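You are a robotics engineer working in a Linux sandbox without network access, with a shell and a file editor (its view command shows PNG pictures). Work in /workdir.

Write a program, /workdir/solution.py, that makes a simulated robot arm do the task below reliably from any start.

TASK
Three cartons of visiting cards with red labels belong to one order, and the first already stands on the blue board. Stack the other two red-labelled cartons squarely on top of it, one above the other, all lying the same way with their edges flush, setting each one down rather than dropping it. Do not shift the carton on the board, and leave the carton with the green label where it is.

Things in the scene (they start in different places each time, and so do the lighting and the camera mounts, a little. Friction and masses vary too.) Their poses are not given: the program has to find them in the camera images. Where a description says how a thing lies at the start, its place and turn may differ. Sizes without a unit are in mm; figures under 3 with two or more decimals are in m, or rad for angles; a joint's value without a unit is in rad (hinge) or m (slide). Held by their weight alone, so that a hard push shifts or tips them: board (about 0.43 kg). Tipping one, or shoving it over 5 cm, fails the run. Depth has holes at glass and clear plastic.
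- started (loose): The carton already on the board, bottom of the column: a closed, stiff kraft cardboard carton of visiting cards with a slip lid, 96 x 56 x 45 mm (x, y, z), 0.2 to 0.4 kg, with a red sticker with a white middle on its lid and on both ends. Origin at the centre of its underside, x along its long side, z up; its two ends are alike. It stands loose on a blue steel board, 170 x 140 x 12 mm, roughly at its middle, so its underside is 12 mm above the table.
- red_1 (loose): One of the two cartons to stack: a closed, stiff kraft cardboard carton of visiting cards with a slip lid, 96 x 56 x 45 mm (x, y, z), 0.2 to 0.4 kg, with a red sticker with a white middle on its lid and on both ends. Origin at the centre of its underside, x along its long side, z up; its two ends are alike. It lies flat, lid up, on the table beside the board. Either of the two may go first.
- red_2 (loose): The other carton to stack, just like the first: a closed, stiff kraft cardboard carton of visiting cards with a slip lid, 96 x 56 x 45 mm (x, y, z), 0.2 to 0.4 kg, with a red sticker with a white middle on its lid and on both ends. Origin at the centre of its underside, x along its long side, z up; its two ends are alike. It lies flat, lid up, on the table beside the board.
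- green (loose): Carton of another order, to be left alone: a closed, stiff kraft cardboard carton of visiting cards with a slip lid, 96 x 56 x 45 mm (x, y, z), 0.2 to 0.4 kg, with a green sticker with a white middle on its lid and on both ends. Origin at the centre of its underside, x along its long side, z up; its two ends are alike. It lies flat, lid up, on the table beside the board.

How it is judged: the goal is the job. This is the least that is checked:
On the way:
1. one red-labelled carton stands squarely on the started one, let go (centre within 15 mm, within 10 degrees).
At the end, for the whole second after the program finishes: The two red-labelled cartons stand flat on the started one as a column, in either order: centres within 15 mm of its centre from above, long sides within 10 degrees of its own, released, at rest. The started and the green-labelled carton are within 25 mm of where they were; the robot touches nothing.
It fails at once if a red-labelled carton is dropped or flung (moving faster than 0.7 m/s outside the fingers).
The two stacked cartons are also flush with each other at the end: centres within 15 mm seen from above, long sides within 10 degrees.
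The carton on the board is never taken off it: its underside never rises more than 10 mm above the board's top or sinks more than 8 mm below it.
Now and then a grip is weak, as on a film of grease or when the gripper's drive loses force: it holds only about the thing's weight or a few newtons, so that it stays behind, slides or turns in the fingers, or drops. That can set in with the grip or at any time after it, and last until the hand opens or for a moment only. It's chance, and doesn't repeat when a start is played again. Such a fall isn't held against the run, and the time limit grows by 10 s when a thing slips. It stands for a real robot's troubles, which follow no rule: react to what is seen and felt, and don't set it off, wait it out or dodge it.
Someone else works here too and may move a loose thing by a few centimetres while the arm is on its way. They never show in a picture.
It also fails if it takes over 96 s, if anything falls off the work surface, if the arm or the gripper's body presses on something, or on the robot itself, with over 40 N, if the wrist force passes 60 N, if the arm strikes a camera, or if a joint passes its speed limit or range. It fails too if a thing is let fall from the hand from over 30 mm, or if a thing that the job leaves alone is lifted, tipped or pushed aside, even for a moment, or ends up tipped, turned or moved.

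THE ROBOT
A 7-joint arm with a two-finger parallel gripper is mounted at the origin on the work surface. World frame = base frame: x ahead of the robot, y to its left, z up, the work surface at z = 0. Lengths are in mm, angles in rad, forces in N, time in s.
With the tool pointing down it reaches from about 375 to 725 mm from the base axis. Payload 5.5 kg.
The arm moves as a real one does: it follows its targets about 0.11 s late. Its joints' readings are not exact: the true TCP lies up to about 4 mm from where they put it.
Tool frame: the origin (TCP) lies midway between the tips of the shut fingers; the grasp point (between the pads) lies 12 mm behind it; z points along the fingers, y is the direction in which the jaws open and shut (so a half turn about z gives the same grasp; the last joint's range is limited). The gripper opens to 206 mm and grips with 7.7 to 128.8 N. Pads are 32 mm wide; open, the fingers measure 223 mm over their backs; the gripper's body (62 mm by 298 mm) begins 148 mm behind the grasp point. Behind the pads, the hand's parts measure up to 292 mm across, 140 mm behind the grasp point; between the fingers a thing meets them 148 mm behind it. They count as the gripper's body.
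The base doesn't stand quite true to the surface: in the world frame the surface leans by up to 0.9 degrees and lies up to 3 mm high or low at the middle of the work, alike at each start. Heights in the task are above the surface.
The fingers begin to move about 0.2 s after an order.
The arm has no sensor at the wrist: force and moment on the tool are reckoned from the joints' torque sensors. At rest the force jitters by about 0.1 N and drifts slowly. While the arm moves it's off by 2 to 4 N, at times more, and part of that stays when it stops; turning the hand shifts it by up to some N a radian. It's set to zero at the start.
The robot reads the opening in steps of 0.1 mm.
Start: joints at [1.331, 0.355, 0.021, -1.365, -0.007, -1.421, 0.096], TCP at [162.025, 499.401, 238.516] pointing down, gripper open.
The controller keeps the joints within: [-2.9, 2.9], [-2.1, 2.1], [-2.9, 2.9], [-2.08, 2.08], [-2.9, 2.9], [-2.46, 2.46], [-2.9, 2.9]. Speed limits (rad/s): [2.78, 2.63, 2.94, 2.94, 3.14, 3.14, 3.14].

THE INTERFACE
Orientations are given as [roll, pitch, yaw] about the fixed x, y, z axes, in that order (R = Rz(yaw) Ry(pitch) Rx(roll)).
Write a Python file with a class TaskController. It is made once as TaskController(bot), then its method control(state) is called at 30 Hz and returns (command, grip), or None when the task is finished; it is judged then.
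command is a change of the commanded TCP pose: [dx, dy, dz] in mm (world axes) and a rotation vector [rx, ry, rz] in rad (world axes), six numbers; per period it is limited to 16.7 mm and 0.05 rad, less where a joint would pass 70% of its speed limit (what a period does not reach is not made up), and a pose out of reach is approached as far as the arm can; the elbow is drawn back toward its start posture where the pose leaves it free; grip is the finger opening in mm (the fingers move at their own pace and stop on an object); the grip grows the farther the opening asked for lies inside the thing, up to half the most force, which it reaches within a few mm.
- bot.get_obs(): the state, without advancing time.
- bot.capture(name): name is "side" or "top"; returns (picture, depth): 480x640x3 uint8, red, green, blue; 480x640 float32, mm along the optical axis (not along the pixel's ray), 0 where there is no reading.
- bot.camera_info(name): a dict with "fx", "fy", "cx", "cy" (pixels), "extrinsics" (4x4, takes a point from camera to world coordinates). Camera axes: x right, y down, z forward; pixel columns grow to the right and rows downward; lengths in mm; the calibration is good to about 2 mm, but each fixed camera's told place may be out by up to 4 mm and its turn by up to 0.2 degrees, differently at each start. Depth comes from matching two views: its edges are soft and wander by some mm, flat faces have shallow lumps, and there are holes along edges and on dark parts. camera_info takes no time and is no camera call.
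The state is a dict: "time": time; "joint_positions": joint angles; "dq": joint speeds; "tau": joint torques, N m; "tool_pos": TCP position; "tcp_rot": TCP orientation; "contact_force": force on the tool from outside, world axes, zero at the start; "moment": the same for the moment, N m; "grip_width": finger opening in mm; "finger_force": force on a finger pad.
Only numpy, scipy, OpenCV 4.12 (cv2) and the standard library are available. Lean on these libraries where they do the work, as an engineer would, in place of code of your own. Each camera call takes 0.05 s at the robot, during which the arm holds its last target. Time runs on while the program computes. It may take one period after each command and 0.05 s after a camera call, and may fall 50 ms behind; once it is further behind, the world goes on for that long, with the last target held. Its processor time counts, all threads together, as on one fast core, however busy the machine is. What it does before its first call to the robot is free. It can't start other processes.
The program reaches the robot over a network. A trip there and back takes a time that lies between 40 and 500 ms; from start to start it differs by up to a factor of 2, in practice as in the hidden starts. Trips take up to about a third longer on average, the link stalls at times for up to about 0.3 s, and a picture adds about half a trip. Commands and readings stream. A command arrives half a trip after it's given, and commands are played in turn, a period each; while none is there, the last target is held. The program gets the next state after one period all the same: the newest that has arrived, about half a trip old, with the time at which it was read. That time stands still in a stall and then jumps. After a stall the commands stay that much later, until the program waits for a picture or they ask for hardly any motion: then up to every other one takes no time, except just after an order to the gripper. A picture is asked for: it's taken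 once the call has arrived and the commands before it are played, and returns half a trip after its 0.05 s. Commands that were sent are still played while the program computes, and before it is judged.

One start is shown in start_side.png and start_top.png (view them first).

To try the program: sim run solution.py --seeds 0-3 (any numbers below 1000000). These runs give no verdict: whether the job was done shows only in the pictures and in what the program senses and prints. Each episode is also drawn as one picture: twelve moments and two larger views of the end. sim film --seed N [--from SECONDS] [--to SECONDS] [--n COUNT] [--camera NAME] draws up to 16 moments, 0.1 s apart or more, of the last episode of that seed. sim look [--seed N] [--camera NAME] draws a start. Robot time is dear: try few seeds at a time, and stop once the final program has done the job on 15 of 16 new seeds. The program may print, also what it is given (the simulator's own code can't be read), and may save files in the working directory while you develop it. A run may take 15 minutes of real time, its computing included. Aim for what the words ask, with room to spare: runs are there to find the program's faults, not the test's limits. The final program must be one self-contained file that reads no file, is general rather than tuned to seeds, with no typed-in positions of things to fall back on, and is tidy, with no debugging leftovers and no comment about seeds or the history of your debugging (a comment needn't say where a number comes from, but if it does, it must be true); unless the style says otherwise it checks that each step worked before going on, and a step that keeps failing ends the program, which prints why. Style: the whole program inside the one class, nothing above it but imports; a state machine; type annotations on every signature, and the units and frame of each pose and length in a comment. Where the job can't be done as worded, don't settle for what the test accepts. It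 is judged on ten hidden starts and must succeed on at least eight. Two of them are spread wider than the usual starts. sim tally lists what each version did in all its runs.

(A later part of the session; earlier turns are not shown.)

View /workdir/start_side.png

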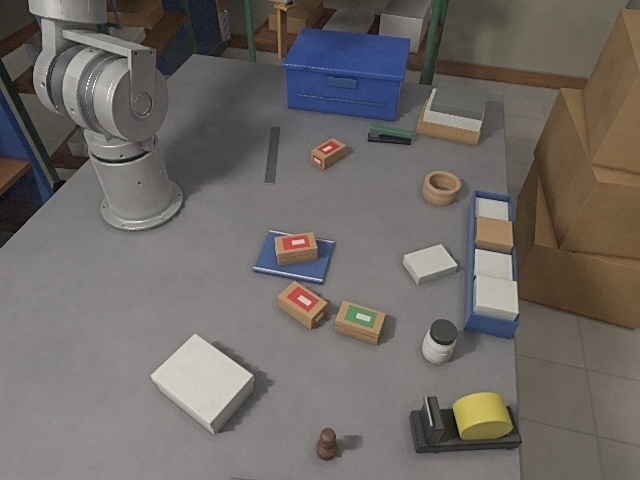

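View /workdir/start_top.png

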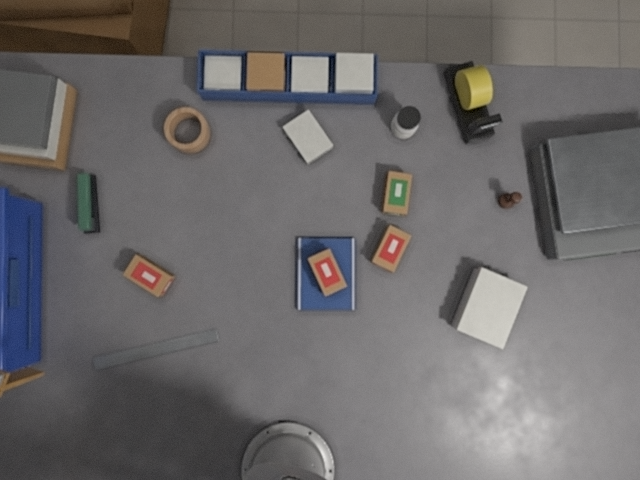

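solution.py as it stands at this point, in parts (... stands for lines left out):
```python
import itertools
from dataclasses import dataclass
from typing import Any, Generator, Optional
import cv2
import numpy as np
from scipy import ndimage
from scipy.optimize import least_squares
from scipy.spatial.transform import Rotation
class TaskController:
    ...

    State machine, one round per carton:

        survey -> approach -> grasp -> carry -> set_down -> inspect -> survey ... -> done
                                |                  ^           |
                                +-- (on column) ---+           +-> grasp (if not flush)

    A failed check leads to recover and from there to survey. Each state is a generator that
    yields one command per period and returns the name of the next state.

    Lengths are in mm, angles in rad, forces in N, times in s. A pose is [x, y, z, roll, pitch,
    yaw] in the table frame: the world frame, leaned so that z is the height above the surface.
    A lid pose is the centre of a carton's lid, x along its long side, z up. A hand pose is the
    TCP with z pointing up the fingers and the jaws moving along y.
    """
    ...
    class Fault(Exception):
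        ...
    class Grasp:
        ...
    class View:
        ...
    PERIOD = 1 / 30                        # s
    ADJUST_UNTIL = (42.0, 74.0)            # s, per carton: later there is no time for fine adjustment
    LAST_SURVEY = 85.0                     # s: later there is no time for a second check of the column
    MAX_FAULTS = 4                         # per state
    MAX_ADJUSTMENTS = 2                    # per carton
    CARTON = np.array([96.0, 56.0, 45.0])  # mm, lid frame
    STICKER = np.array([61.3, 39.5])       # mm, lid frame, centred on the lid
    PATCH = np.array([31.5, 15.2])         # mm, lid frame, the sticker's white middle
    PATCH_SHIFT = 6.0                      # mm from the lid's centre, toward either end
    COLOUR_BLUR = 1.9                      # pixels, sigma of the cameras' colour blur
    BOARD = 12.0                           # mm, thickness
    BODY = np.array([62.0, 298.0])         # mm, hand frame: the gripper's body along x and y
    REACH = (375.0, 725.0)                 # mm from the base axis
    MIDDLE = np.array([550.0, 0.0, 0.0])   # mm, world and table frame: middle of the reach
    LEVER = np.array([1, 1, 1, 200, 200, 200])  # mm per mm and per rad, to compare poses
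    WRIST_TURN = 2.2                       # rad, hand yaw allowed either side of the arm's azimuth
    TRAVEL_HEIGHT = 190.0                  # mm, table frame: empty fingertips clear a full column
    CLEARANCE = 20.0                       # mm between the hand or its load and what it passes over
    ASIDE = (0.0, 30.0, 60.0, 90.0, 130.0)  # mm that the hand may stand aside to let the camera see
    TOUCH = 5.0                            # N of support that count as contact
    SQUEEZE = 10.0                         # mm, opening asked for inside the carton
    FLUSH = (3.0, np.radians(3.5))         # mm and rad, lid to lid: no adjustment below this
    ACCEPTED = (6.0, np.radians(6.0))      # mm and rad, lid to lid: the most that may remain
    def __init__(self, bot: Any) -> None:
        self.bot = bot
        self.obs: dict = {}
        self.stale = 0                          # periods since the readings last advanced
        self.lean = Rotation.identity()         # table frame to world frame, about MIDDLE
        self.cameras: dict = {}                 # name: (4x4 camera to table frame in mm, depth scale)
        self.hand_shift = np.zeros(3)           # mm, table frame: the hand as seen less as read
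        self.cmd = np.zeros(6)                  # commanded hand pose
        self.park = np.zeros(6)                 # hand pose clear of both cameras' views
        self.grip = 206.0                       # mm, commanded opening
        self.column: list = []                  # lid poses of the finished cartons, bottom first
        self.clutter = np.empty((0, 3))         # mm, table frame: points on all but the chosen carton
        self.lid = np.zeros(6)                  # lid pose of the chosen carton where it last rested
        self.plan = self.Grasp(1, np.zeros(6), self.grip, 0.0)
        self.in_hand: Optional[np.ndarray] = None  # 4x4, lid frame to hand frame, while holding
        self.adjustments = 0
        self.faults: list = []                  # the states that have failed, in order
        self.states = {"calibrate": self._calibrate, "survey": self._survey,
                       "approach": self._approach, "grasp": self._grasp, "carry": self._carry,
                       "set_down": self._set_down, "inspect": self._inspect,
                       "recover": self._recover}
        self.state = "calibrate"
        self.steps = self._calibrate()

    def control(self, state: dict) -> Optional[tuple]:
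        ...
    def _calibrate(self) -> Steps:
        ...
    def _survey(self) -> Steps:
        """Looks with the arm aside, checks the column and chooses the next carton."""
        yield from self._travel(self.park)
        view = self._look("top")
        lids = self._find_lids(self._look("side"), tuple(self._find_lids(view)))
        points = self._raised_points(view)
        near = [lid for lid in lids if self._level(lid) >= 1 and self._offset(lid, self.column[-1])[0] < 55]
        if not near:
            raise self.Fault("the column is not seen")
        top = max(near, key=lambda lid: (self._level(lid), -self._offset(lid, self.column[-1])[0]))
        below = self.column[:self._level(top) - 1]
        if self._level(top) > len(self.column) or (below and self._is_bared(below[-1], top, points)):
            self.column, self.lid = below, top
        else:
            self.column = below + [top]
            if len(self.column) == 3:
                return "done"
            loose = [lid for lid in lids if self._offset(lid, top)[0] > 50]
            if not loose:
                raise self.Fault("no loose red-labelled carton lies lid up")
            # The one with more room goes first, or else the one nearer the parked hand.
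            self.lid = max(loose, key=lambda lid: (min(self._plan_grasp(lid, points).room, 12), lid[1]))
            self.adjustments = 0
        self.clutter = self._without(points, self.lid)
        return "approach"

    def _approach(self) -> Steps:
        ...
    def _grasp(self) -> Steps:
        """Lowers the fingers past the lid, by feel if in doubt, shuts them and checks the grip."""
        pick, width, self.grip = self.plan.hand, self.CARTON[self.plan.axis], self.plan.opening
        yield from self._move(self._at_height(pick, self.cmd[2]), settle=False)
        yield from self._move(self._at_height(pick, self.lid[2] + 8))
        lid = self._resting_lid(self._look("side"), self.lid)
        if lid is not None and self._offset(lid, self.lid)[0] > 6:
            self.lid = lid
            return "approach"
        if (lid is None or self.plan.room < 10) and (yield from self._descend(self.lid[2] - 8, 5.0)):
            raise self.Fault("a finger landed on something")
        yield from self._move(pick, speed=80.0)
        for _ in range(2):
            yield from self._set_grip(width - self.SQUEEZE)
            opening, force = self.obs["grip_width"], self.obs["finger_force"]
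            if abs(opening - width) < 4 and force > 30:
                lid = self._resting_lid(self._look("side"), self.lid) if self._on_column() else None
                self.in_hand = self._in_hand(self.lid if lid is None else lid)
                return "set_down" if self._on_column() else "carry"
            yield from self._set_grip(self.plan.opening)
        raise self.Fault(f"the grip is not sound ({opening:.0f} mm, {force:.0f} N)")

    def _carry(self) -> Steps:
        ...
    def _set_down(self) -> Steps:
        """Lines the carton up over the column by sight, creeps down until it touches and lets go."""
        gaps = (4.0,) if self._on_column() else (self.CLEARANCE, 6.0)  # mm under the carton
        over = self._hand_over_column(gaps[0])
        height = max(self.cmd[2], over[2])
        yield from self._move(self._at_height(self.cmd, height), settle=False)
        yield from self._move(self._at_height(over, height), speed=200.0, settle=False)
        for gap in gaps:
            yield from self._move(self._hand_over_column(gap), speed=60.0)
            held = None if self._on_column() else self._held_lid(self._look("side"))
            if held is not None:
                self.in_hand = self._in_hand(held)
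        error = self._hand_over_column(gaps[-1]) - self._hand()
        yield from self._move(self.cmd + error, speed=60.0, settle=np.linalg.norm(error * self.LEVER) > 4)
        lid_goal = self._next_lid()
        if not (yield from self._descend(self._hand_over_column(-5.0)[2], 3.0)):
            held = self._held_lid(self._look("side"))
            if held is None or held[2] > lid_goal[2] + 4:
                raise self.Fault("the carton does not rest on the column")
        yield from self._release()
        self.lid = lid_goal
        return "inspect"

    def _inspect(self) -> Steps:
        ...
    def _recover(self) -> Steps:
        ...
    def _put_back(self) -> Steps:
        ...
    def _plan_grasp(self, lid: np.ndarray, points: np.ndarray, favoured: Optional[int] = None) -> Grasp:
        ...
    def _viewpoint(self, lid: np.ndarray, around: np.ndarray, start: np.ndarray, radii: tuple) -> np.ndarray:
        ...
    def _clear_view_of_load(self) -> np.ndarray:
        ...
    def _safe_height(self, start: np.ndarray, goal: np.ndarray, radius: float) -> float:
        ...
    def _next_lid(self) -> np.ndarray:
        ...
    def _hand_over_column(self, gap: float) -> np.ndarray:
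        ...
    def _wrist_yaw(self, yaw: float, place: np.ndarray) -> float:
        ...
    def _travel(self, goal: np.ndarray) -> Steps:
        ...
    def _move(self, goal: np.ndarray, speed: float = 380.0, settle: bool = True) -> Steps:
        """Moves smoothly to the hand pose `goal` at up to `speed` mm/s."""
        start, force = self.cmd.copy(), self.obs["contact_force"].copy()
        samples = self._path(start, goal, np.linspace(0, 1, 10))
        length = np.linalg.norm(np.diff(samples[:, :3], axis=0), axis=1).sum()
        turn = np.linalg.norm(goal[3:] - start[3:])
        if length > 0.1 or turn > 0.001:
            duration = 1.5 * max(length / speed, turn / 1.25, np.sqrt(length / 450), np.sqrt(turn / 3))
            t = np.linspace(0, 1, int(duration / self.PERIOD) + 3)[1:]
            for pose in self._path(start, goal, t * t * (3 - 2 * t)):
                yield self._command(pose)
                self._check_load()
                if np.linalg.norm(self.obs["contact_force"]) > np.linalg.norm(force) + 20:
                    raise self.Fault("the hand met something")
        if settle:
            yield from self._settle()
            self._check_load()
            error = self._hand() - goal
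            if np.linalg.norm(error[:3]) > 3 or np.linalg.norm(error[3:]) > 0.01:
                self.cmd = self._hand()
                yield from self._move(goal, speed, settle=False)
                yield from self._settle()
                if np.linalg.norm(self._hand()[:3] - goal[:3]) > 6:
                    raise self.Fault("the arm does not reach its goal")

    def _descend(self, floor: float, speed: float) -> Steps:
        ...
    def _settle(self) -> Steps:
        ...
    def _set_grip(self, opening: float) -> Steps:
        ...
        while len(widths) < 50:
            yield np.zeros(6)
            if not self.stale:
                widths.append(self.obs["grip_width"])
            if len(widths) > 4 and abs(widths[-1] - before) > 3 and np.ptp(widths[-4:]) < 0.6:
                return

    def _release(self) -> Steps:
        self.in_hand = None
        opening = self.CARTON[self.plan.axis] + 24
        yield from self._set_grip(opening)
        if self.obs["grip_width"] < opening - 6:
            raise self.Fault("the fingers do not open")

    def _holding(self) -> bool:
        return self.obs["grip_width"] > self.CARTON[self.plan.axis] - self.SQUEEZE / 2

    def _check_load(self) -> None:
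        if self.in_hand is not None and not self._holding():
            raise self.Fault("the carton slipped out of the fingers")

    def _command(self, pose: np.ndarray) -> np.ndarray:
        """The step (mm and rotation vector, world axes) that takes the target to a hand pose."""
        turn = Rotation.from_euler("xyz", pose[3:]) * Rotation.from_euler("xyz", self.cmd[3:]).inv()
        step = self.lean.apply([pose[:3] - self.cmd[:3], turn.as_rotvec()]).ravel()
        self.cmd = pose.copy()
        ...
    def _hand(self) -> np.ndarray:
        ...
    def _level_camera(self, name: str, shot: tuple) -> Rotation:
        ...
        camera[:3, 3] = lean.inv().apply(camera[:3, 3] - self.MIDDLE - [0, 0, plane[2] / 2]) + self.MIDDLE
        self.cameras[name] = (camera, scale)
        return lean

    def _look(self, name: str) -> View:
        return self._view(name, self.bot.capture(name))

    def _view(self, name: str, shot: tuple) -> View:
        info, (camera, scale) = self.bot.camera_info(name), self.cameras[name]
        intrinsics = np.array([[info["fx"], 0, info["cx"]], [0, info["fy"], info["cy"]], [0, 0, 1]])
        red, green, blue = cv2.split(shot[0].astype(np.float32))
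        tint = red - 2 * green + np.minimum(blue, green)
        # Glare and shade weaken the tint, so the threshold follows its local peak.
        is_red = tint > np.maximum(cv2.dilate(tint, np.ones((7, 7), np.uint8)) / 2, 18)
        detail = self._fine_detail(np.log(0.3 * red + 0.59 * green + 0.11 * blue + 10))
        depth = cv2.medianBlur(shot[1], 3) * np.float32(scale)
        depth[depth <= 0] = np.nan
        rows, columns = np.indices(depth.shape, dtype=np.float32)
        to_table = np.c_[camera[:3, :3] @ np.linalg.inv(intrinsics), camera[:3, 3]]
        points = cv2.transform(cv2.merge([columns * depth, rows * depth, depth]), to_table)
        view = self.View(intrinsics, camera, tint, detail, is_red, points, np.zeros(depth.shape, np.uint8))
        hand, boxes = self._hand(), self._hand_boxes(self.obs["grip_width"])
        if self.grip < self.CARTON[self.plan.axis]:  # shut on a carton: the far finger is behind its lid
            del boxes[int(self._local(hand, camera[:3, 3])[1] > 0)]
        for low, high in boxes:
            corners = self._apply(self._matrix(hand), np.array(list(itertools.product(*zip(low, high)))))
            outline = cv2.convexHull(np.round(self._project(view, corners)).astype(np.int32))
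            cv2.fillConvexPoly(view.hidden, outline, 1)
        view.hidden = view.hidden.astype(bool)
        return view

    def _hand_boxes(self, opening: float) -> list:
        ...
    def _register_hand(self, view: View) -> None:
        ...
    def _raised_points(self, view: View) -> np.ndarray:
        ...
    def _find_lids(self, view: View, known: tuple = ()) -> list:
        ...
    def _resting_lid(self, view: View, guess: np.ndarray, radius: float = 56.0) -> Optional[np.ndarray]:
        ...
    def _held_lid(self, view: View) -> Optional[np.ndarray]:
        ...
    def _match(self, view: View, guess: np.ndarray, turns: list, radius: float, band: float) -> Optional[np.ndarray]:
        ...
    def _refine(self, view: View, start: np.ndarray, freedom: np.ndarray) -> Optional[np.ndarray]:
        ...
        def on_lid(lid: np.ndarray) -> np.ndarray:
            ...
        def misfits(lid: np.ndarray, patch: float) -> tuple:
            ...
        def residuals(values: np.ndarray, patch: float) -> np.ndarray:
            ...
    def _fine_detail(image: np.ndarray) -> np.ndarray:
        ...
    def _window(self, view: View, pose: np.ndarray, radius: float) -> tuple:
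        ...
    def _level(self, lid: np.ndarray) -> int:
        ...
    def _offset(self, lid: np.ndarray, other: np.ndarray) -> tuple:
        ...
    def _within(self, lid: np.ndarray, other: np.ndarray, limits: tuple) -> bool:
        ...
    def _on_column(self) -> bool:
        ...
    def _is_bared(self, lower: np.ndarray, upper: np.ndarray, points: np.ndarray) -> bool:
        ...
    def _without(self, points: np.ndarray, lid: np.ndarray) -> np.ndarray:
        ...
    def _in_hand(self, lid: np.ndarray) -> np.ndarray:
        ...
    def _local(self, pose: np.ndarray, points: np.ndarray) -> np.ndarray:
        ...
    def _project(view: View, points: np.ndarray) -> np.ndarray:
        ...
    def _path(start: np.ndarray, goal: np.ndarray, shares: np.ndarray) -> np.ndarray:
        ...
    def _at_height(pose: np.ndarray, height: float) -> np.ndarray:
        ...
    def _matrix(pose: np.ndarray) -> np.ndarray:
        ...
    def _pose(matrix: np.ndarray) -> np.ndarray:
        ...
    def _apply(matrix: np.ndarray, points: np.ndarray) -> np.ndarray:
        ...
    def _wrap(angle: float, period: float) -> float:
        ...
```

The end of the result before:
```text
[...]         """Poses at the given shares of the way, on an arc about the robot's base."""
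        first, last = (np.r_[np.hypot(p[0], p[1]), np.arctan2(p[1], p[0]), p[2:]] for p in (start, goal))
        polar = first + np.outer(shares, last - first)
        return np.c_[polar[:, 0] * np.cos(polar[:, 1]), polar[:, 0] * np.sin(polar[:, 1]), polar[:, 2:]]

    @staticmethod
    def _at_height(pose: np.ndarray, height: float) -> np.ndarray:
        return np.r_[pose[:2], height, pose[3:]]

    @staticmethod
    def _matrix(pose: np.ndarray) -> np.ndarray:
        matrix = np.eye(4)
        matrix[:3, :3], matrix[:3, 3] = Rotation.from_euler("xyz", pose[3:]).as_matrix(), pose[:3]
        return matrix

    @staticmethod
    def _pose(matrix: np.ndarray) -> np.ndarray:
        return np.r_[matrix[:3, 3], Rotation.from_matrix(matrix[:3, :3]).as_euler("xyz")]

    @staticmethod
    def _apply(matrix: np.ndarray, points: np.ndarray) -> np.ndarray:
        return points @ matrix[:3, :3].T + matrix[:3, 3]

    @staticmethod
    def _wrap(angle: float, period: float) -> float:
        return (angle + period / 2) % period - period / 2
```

```bash
cd /workdir; python3 - <<'E'
exec(open('dev/ed.py').read())
rep("""                self._check_load()
                if np.linalg.norm(self.obs["contact_force"]) > np.linalg.norm(force) + 20:
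                    raise self.Fault("the hand met something")
        if settle:
            yield from self._settle()
            self._check_load()
""","""                self._check_hand(force)
        if settle:
            yield from self._settle()
            self._check_hand(force)
""")
rep("""        start, force = self.cmd.copy(), self.obs["contact_force"].copy()""","""        start, force = self.cmd.copy(), np.linalg.norm(self.obs["contact_force"])""")
rep("""            self._check_load()
            waited""","""            self._check_hand(np.inf)
            waited""")
rep("""    def _check_load(self) -> None:
        if self.in_hand is not None and not self._holding():
            raise self.Fault("the carton slipped out of the fingers")
""","""    def _check_hand(self, force: float) -> None:
        \"\"\"Fails if the load is gone, or if the force on the hand has grown well beyond `force` N.\"\"\"
        if self.in_hand is not None and not self._holding():
            raise self.Fault("the carton slipped out of the fingers")
        if np.linalg.norm(self.obs["contact_force"]) > force + 20:
            raise self.Fault("the hand met something")
""")
rep("""            self.lid = lid
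            return "approach"
""","""            self.lid, self.second_looks = lid, self.second_looks + 1
            if self.second_looks > self.MAX_FAULTS:
                raise self.Fault("the carton is not under the hand")
            return "approach"
""")
rep("        self.adjustments = 0\n        self.faults","        self.adjustments = 0                    # of the chosen carton on the column\n        self.second_looks = 0                   # times a carton had moved from under the hand\n        self.faults")
rep("""    A failed check leads to recover and from there to survey. Each state is a generator that
    yields one command per period and returns the name of the next state.""","""    It starts with calibrate. A failed check leads to recover, and from there to survey (or to
    carry, if the carton is still held). Each state is a generator that yields one command per
    period and returns the name of the next state.""")
rep("    def _release(self) -> Steps:\n","    def _release(self) -> Steps:\n        \"\"\"Lets go of a carton that rests on something.\"\"\"\n")
rep("    def _view(self, name: str, shot: tuple) -> View:\n","    def _view(self, name: str, shot: tuple) -> View:\n        \"\"\"Turns a camera's (picture, depth in mm) into a View.\"\"\"\n")
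rep("self.grip, 0.0)\n","self.grip, 0.0)  # for the chosen carton\n")
save()
E
sim run solution.py --seeds 100-107
```

```text
seed 100: ran (52.9 s, 2.06 s of it while the program computed)
  peaks (forces smoothed over 0.04 s; joint_speed as a share of its limit): {'wrist_N': 40.01, 'joint_speed': 0.24}
  printed:
    Carton 2 is 1.7 mm and 0.0 degrees from the one below.
    Carton 3 is 1.7 mm and 0.3 degrees from the one below.
    The column of three cartons stands.
seed 101: ran (67.23 s, 2.3 s of it while the program computed)
  peaks (forces smoothed over 0.04 s; joint_speed as a share of its limit): {'wrist_N': 16.37, 'joint_speed': 0.34}
  printed:
    Carton 2 is 1.6 mm and 0.3 degrees from the one below.
    Carton 3 is 3.2 mm and 0.3 degrees from the one below.
    Carton 3 is 1.4 mm and 0.5 degrees from the one below.
    The column of three cartons stands.
seed 102: ran (55.31 s, 2.45 s of it while the program computed)
  peaks (forces smoothed over 0.04 s; joint_speed as a share of its limit): {'wrist_N': 18.24, 'joint_speed': 0.23}; upsets: ['red_1 was moved 26 mm at 13.0 s']
  printed:
    Carton 2 is 1.3 mm and 0.2 degrees from the one below.
    Carton 3 is 1.2 mm and 0.0 degrees from the one below.
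    The column of three cartons stands.
seed 103: ran (61.25 s, 2.36 s of it while the program computed)
  peaks (forces smoothed over 0.04 s; joint_speed as a share of its limit): {'wrist_N': 30.08, 'joint_speed': 0.39}; upsets: ['red_1 was moved 18 mm at 5.0 s']
  printed:
    Carton 2 is 2.2 mm and 0.5 degrees from the one below.
    Carton 3 is 0.7 mm and 0.0 degrees from the one below.
    The column of three cartons stands.
seed 104: ran (66.38 s, 2.52 s of it while the program computed)
  peaks (forces smoothed over 0.04 s; joint_speed as a share of its limit): {'wrist_N': 26.02, 'joint_speed': 0.28}
  printed:
    Carton 2 is 0.5 mm and 0.5 degrees from the one below.
    Carton 3 is 2.8 mm and 0.3 degrees from the one below.
    Carton 3 is 1.1 mm and 0.3 degrees from the one below.
    The column of three cartons stands.
seed 105: ran (79.4 s, 2.79 s of it while the program computed)
  peaks (forces smoothed over 0.04 s; joint_speed as a share of its limit): {'wrist_N': 16.62, 'joint_speed': 0.44}; upsets: ['red_1 was moved 29 mm at 4.0 s']
  printed:
    Carton 2 is 5.5 mm and 1.1 degrees from the one below.
    Carton 2 is 3.6 mm and 0.4 degrees from the one below.
    Carton 3 is 0.7 mm and 0.2 degrees from the one below.
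    The column of three cartons stands.
seed 106: ran (68.72 s, 2.5 s of it while the program computed)
  peaks (forces smoothed over 0.04 s; joint_speed as a share of its limit): {'wrist_N': 39.81, 'joint_speed': 0.37}
  printed:
    Carton 2 is 1.4 mm and 0.0 degrees from the one below.
    Carton 3 is 3.6 mm and 0.9 degrees from the one below.
    Carton 3 is 1.4 mm and 0.8 degrees from the one below.
    The column of three cartons stands.
seed 107: ran (58.09 s, 2.08 s of it while the program computed)
  peaks (forces smoothed over 0.04 s; joint_speed as a share of its limit): {'wrist_N': 15.16, 'joint_speed': 0.33}
  printed:
    Carton 2 is 1.5 mm and 0.4 degrees from the one below.
    Carton 3 is 1.0 mm and 0.0 degrees from the one below.
    The column of three cartons stands.
seed 100 drawn, picture: /workdir/pics/film_35_100.png
seed 101 drawn, picture: /workdir/pics/film_35_101.png
seed 102 drawn, picture: /workdir/pics/film_35_102.png
seed 103 drawn, picture: /workdir/pics/film_35_103.png
seed 104 drawn, picture: /workdir/pics/film_35_104.png
seed 105 drawn, picture: /workdir/pics/film_35_105.png
seed 106 drawn, picture: /workdir/pics/film_35_106.png
seed 107 drawn, picture: /workdir/pics/film_35_107.png
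8 run
```

```bash
cd /workdir; sim run solution.py --seeds 108-115; sim tally | tail -4
```

```text
seed 108: ran (59.4 s, 2.53 s of it while the program computed)
  peaks (forces smoothed over 0.04 s; joint_speed as a share of its limit): {'wrist_N': 11.01, 'joint_speed': 0.33}; upsets: ['red_1 was moved 27 mm at 6.0 s']
  printed:
    Carton 2 is 1.3 mm and 0.0 degrees from the one below.
    Carton 3 is 1.4 mm and 0.6 degrees from the one below.
    The column of three cartons stands.
seed 109: ran (58.25 s, 2.86 s of it while the program computed)
  peaks (forces smoothed over 0.04 s; joint_speed as a share of its limit): {'wrist_N': 17.14, 'joint_speed': 0.26}
  printed:
    Carton 2 is 1.5 mm and 0.0 degrees from the one below.
    Carton 3 is 0.7 mm and 0.3 degrees from the one below.
    The column of three cartons stands.
seed 110: ran (58.63 s, 2.95 s of it while the program computed)
  peaks (forces smoothed over 0.04 s; joint_speed as a share of its limit): {'wrist_N': 14.12, 'joint_speed': 0.39}
  printed:
    Carton 2 is 2.3 mm and 0.4 degrees from the one below.
    Carton 3 is 1.1 mm and 0.1 degrees from the one below.
    The column of three cartons stands.
seed 111: ran (68.68 s, 3.04 s of it while the program computed)
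  peaks (forces smoothed over 0.04 s; joint_speed as a share of its limit): {'wrist_N': 32.25, 'joint_speed': 0.41}
  printed:
    Carton 2 is 1.7 mm and 0.3 degrees from the one below.
    Carton 3 is 3.3 mm and 0.2 degrees from the one below.
    Carton 3 is 2.0 mm and 0.2 degrees from the one below.
    The column of three cartons stands.
seed 112: ran (69.66 s, 2.88 s of it while the program computed)
  peaks (forces smoothed over 0.04 s; joint_speed as a share of its limit): {'wrist_N': 21.29, 'joint_speed': 0.26}
  printed:
    Carton 2 is 2.3 mm and 0.9 degrees from the one below.
    Carton 3 is 3.7 mm and 0.4 degrees from the one below.
    Carton 3 is 1.3 mm and 0.0 degrees from the one below.
    The column of three cartons stands.
seed 113: ran (74.98 s, 3.86 s of it while the program computed)
  peaks (forces smoothed over 0.04 s; joint_speed as a share of its limit): {'wrist_N': 25.25, 'joint_speed': 0.36}
  printed:
    12.8 s, approach: there is no room for the fingers
    Carton 2 is 1.7 mm and 0.0 degrees from the one below.
    Carton 3 is 1.0 mm and 1.0 degrees from the one below.
    The column of three cartons stands.
seed 114: ran (59.03 s, 2.26 s of it while the program computed)
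  peaks (forces smoothed over 0.04 s; joint_speed as a share of its limit): {'wrist_N': 25.17, 'joint_speed': 0.48}
  printed:
    Carton 2 is 0.2 mm and 0.4 degrees from the one below.
    Carton 3 is 1.6 mm and 0.6 degrees from the one below.
    The column of three cartons stands.
seed 115: ran (55.25 s, 2.12 s of it while the program computed)
  peaks (forces smoothed over 0.04 s; joint_speed as a share of its limit): {'wrist_N': 20.44, 'joint_speed': 0.25}
  printed:
    Carton 2 is 1.5 mm and 0.1 degrees from the one below.
    Carton 3 is 0.8 mm and 1.1 degrees from the one below.
    The column of three cartons stands.
seed 108 drawn, picture: /workdir/pics/film_43_108.png
seed 109 drawn, picture: /workdir/pics/film_43_109.png
seed 110 drawn, picture: /workdir/pics/film_43_110.png
seed 111 drawn, picture: /workdir/pics/film_43_111.png
seed 112 drawn, picture: /workdir/pics/film_43_112.png
seed 113 drawn, picture: /workdir/pics/film_43_113.png
seed 114 drawn, picture: /workdir/pics/film_43_114.png
seed 115 drawn, picture: /workdir/pics/film_43_115.png
8 run
version 4, dev/dbg.py: 4 runs, on seeds 0-3; peak wrist force 30 N, highest fall 0 mm, largest shift of a thing to be left alone 1 mm
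version 5, dev/dbg.py: 8 runs, on seeds 10-17; peak wrist force 37 N, highest fall 0 mm, largest shift of a thing to be left alone 1 mm
version 6, dev/inj.py: 4 runs, on seeds 1,10-12; peak wrist force 22 N, highest fall 17 mm, largest shift of a thing to be left alone 12 mm
version 7, solution.py as it stands: 16 runs, on seeds 100-115; peak wrist force 40 N, highest fall 0 mm, largest shift of a thing to be left alone 0 mm
```

```bash
cd /workdir; python3 - <<'E'
import cv2,glob,numpy as np
I=[]
for s in range(100,116):
    im=cv2.imread(glob.glob(f'pics/film_*_{s}.png')[0])[675:,600:][110:330,200:460]
    I.append(cv2.putText(cv2.resize(im,None,fx=1.8,fy=1.8,interpolation=cv2.INTER_CUBIC),str(s),(5,25),0,.8,(0,255,255),2))
cv2.imwrite('dev/ends.png',np.vstack([np.hstack(I[i:i+4]) for i in range(0,16,4)]))
E
sim film --seed 113 --from 0 --to 26 --n 16 --camera side
```

View /workdir/dev/ends.png

View /workdir/pics/film_43_113.png

```text
picture: /workdir/pics/part_1_113.png
```

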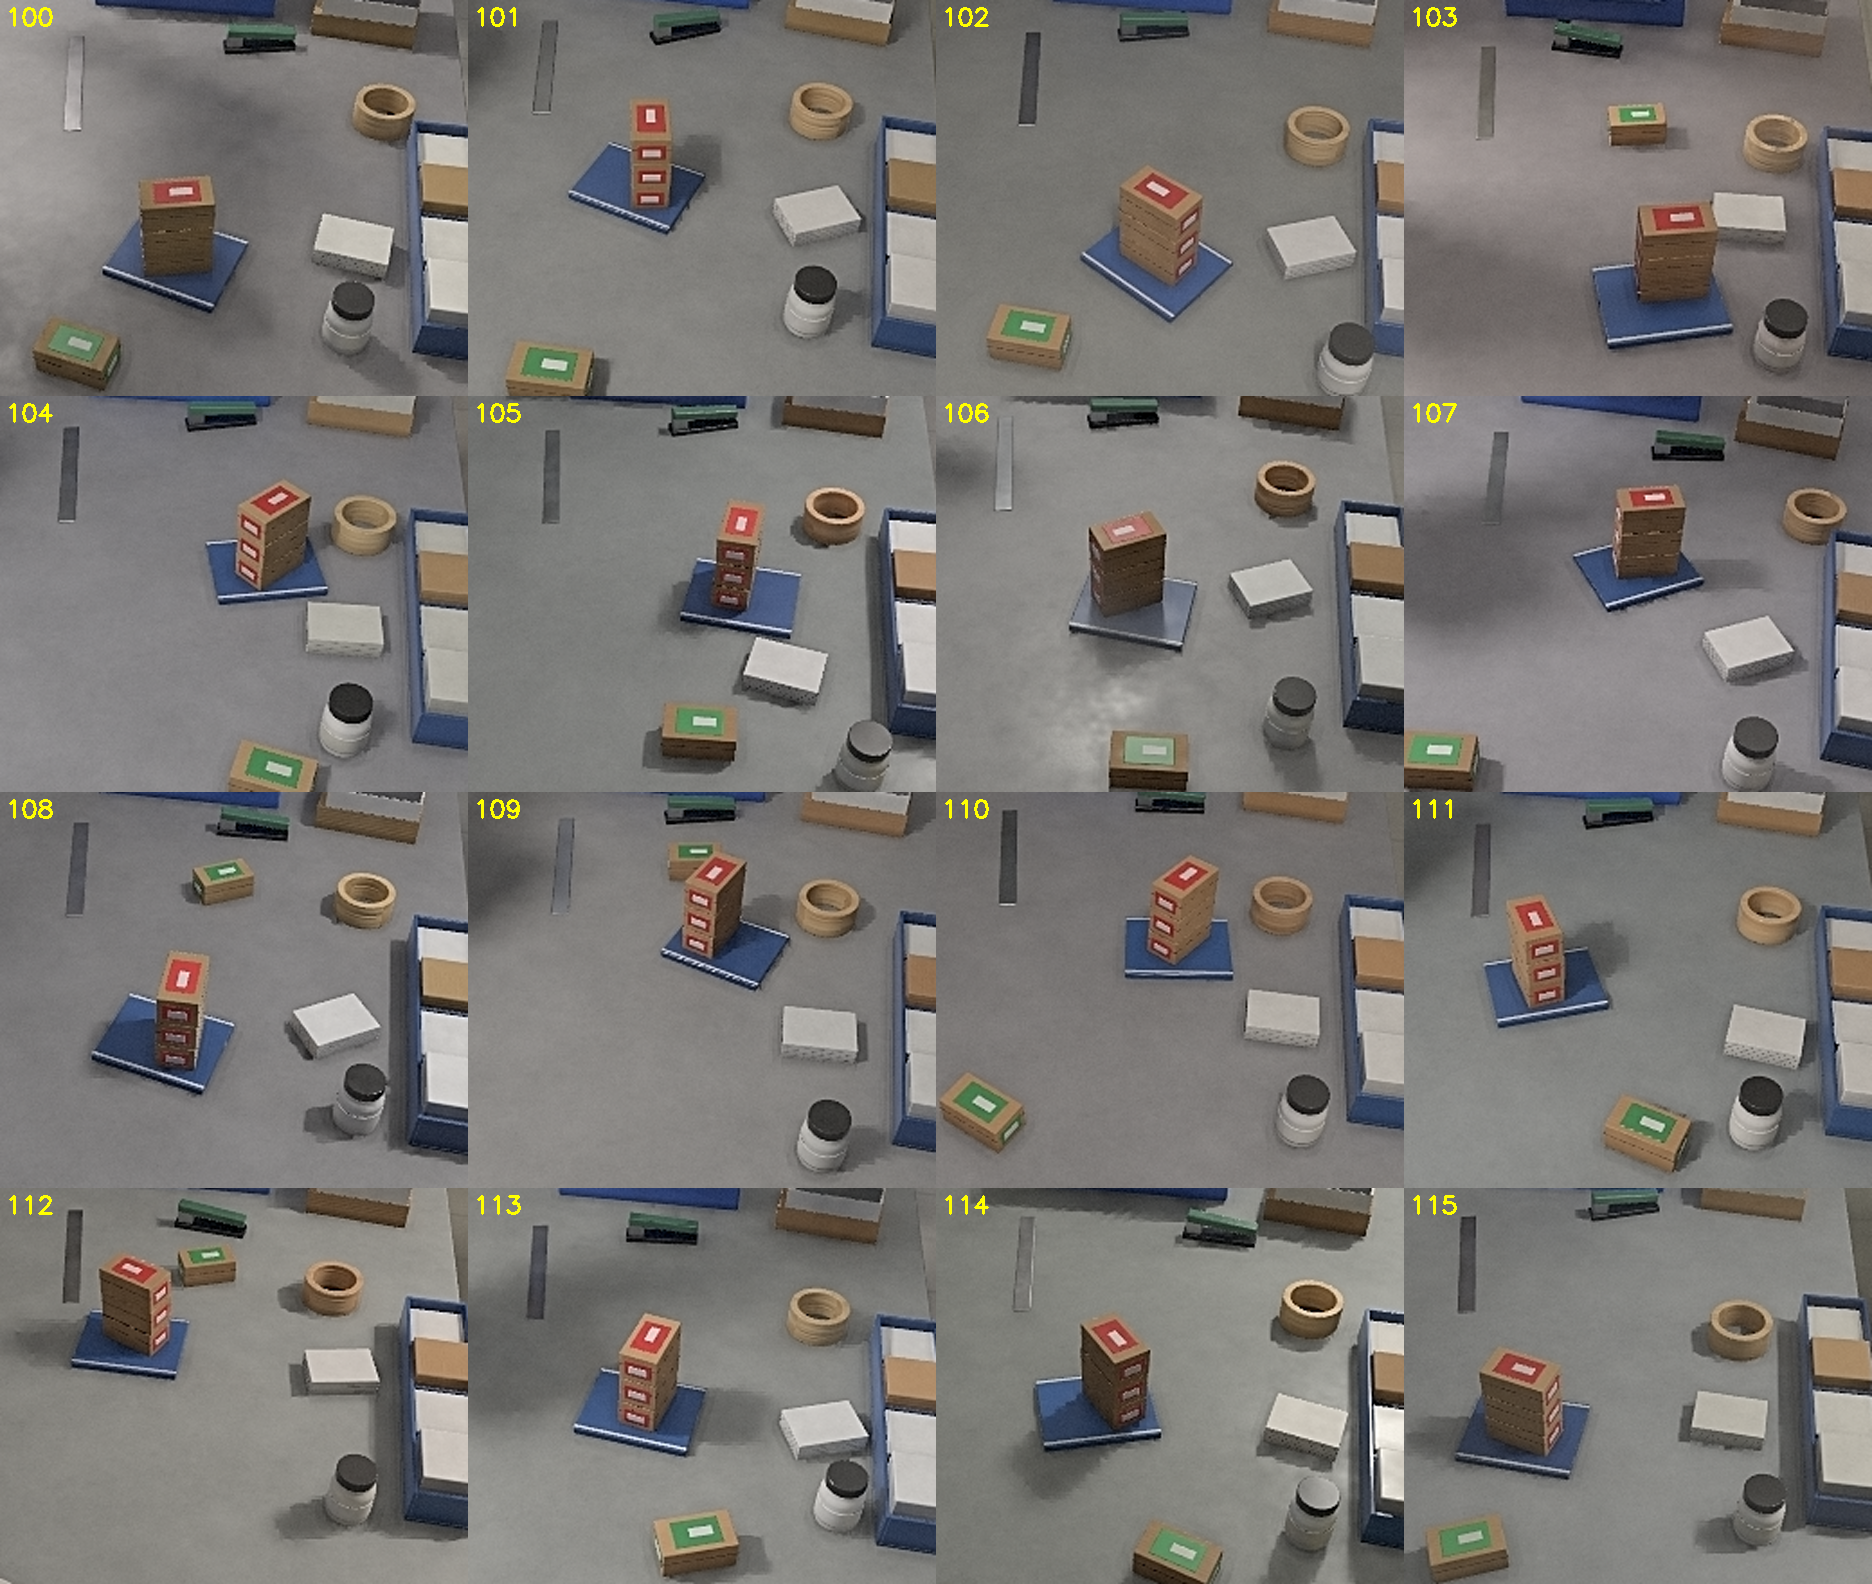

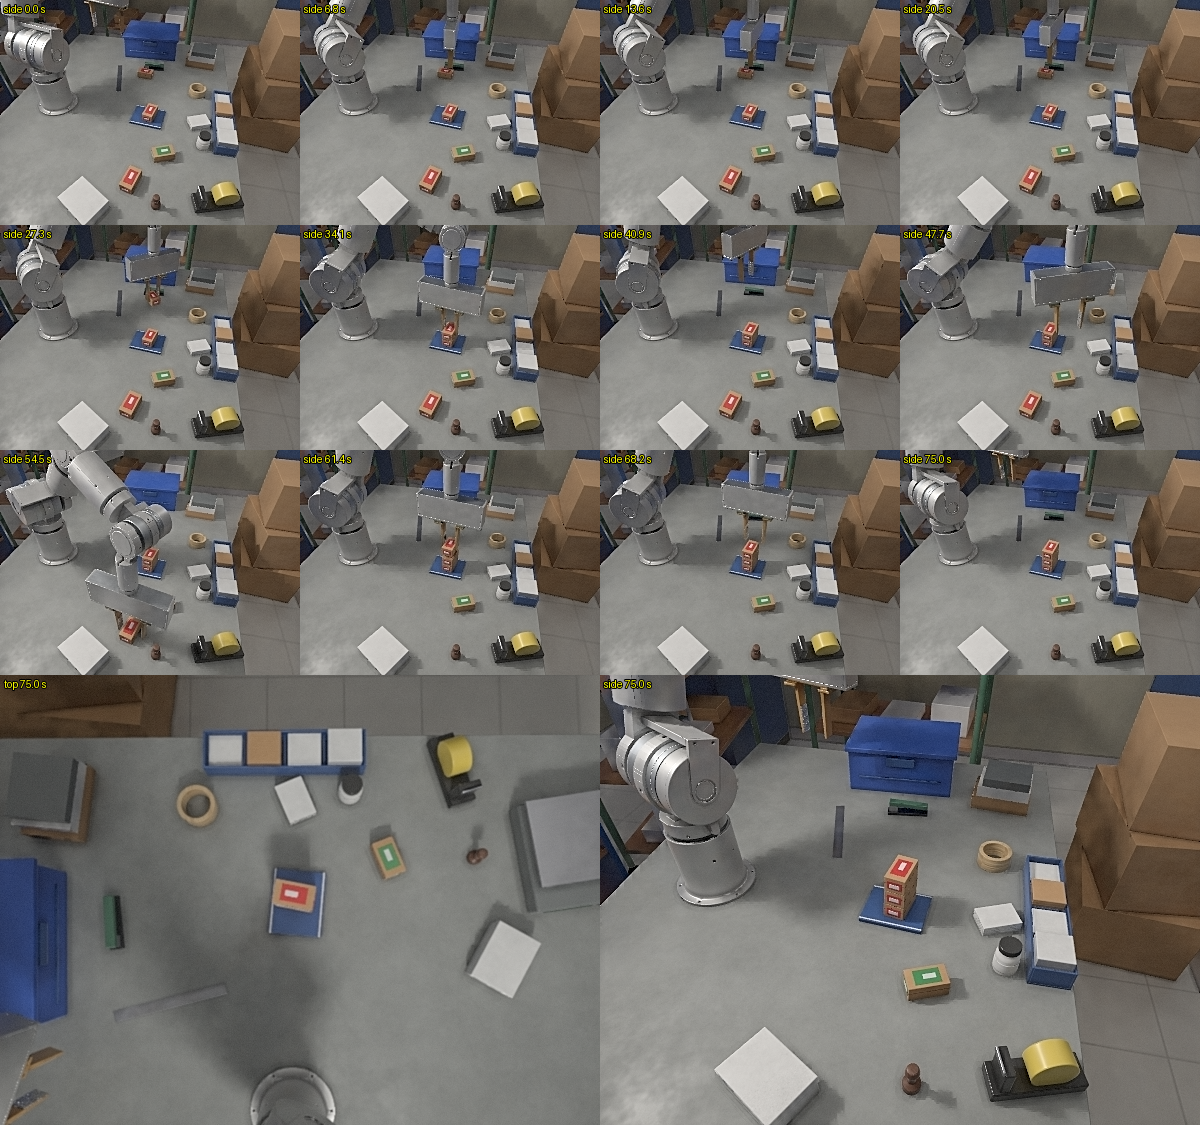

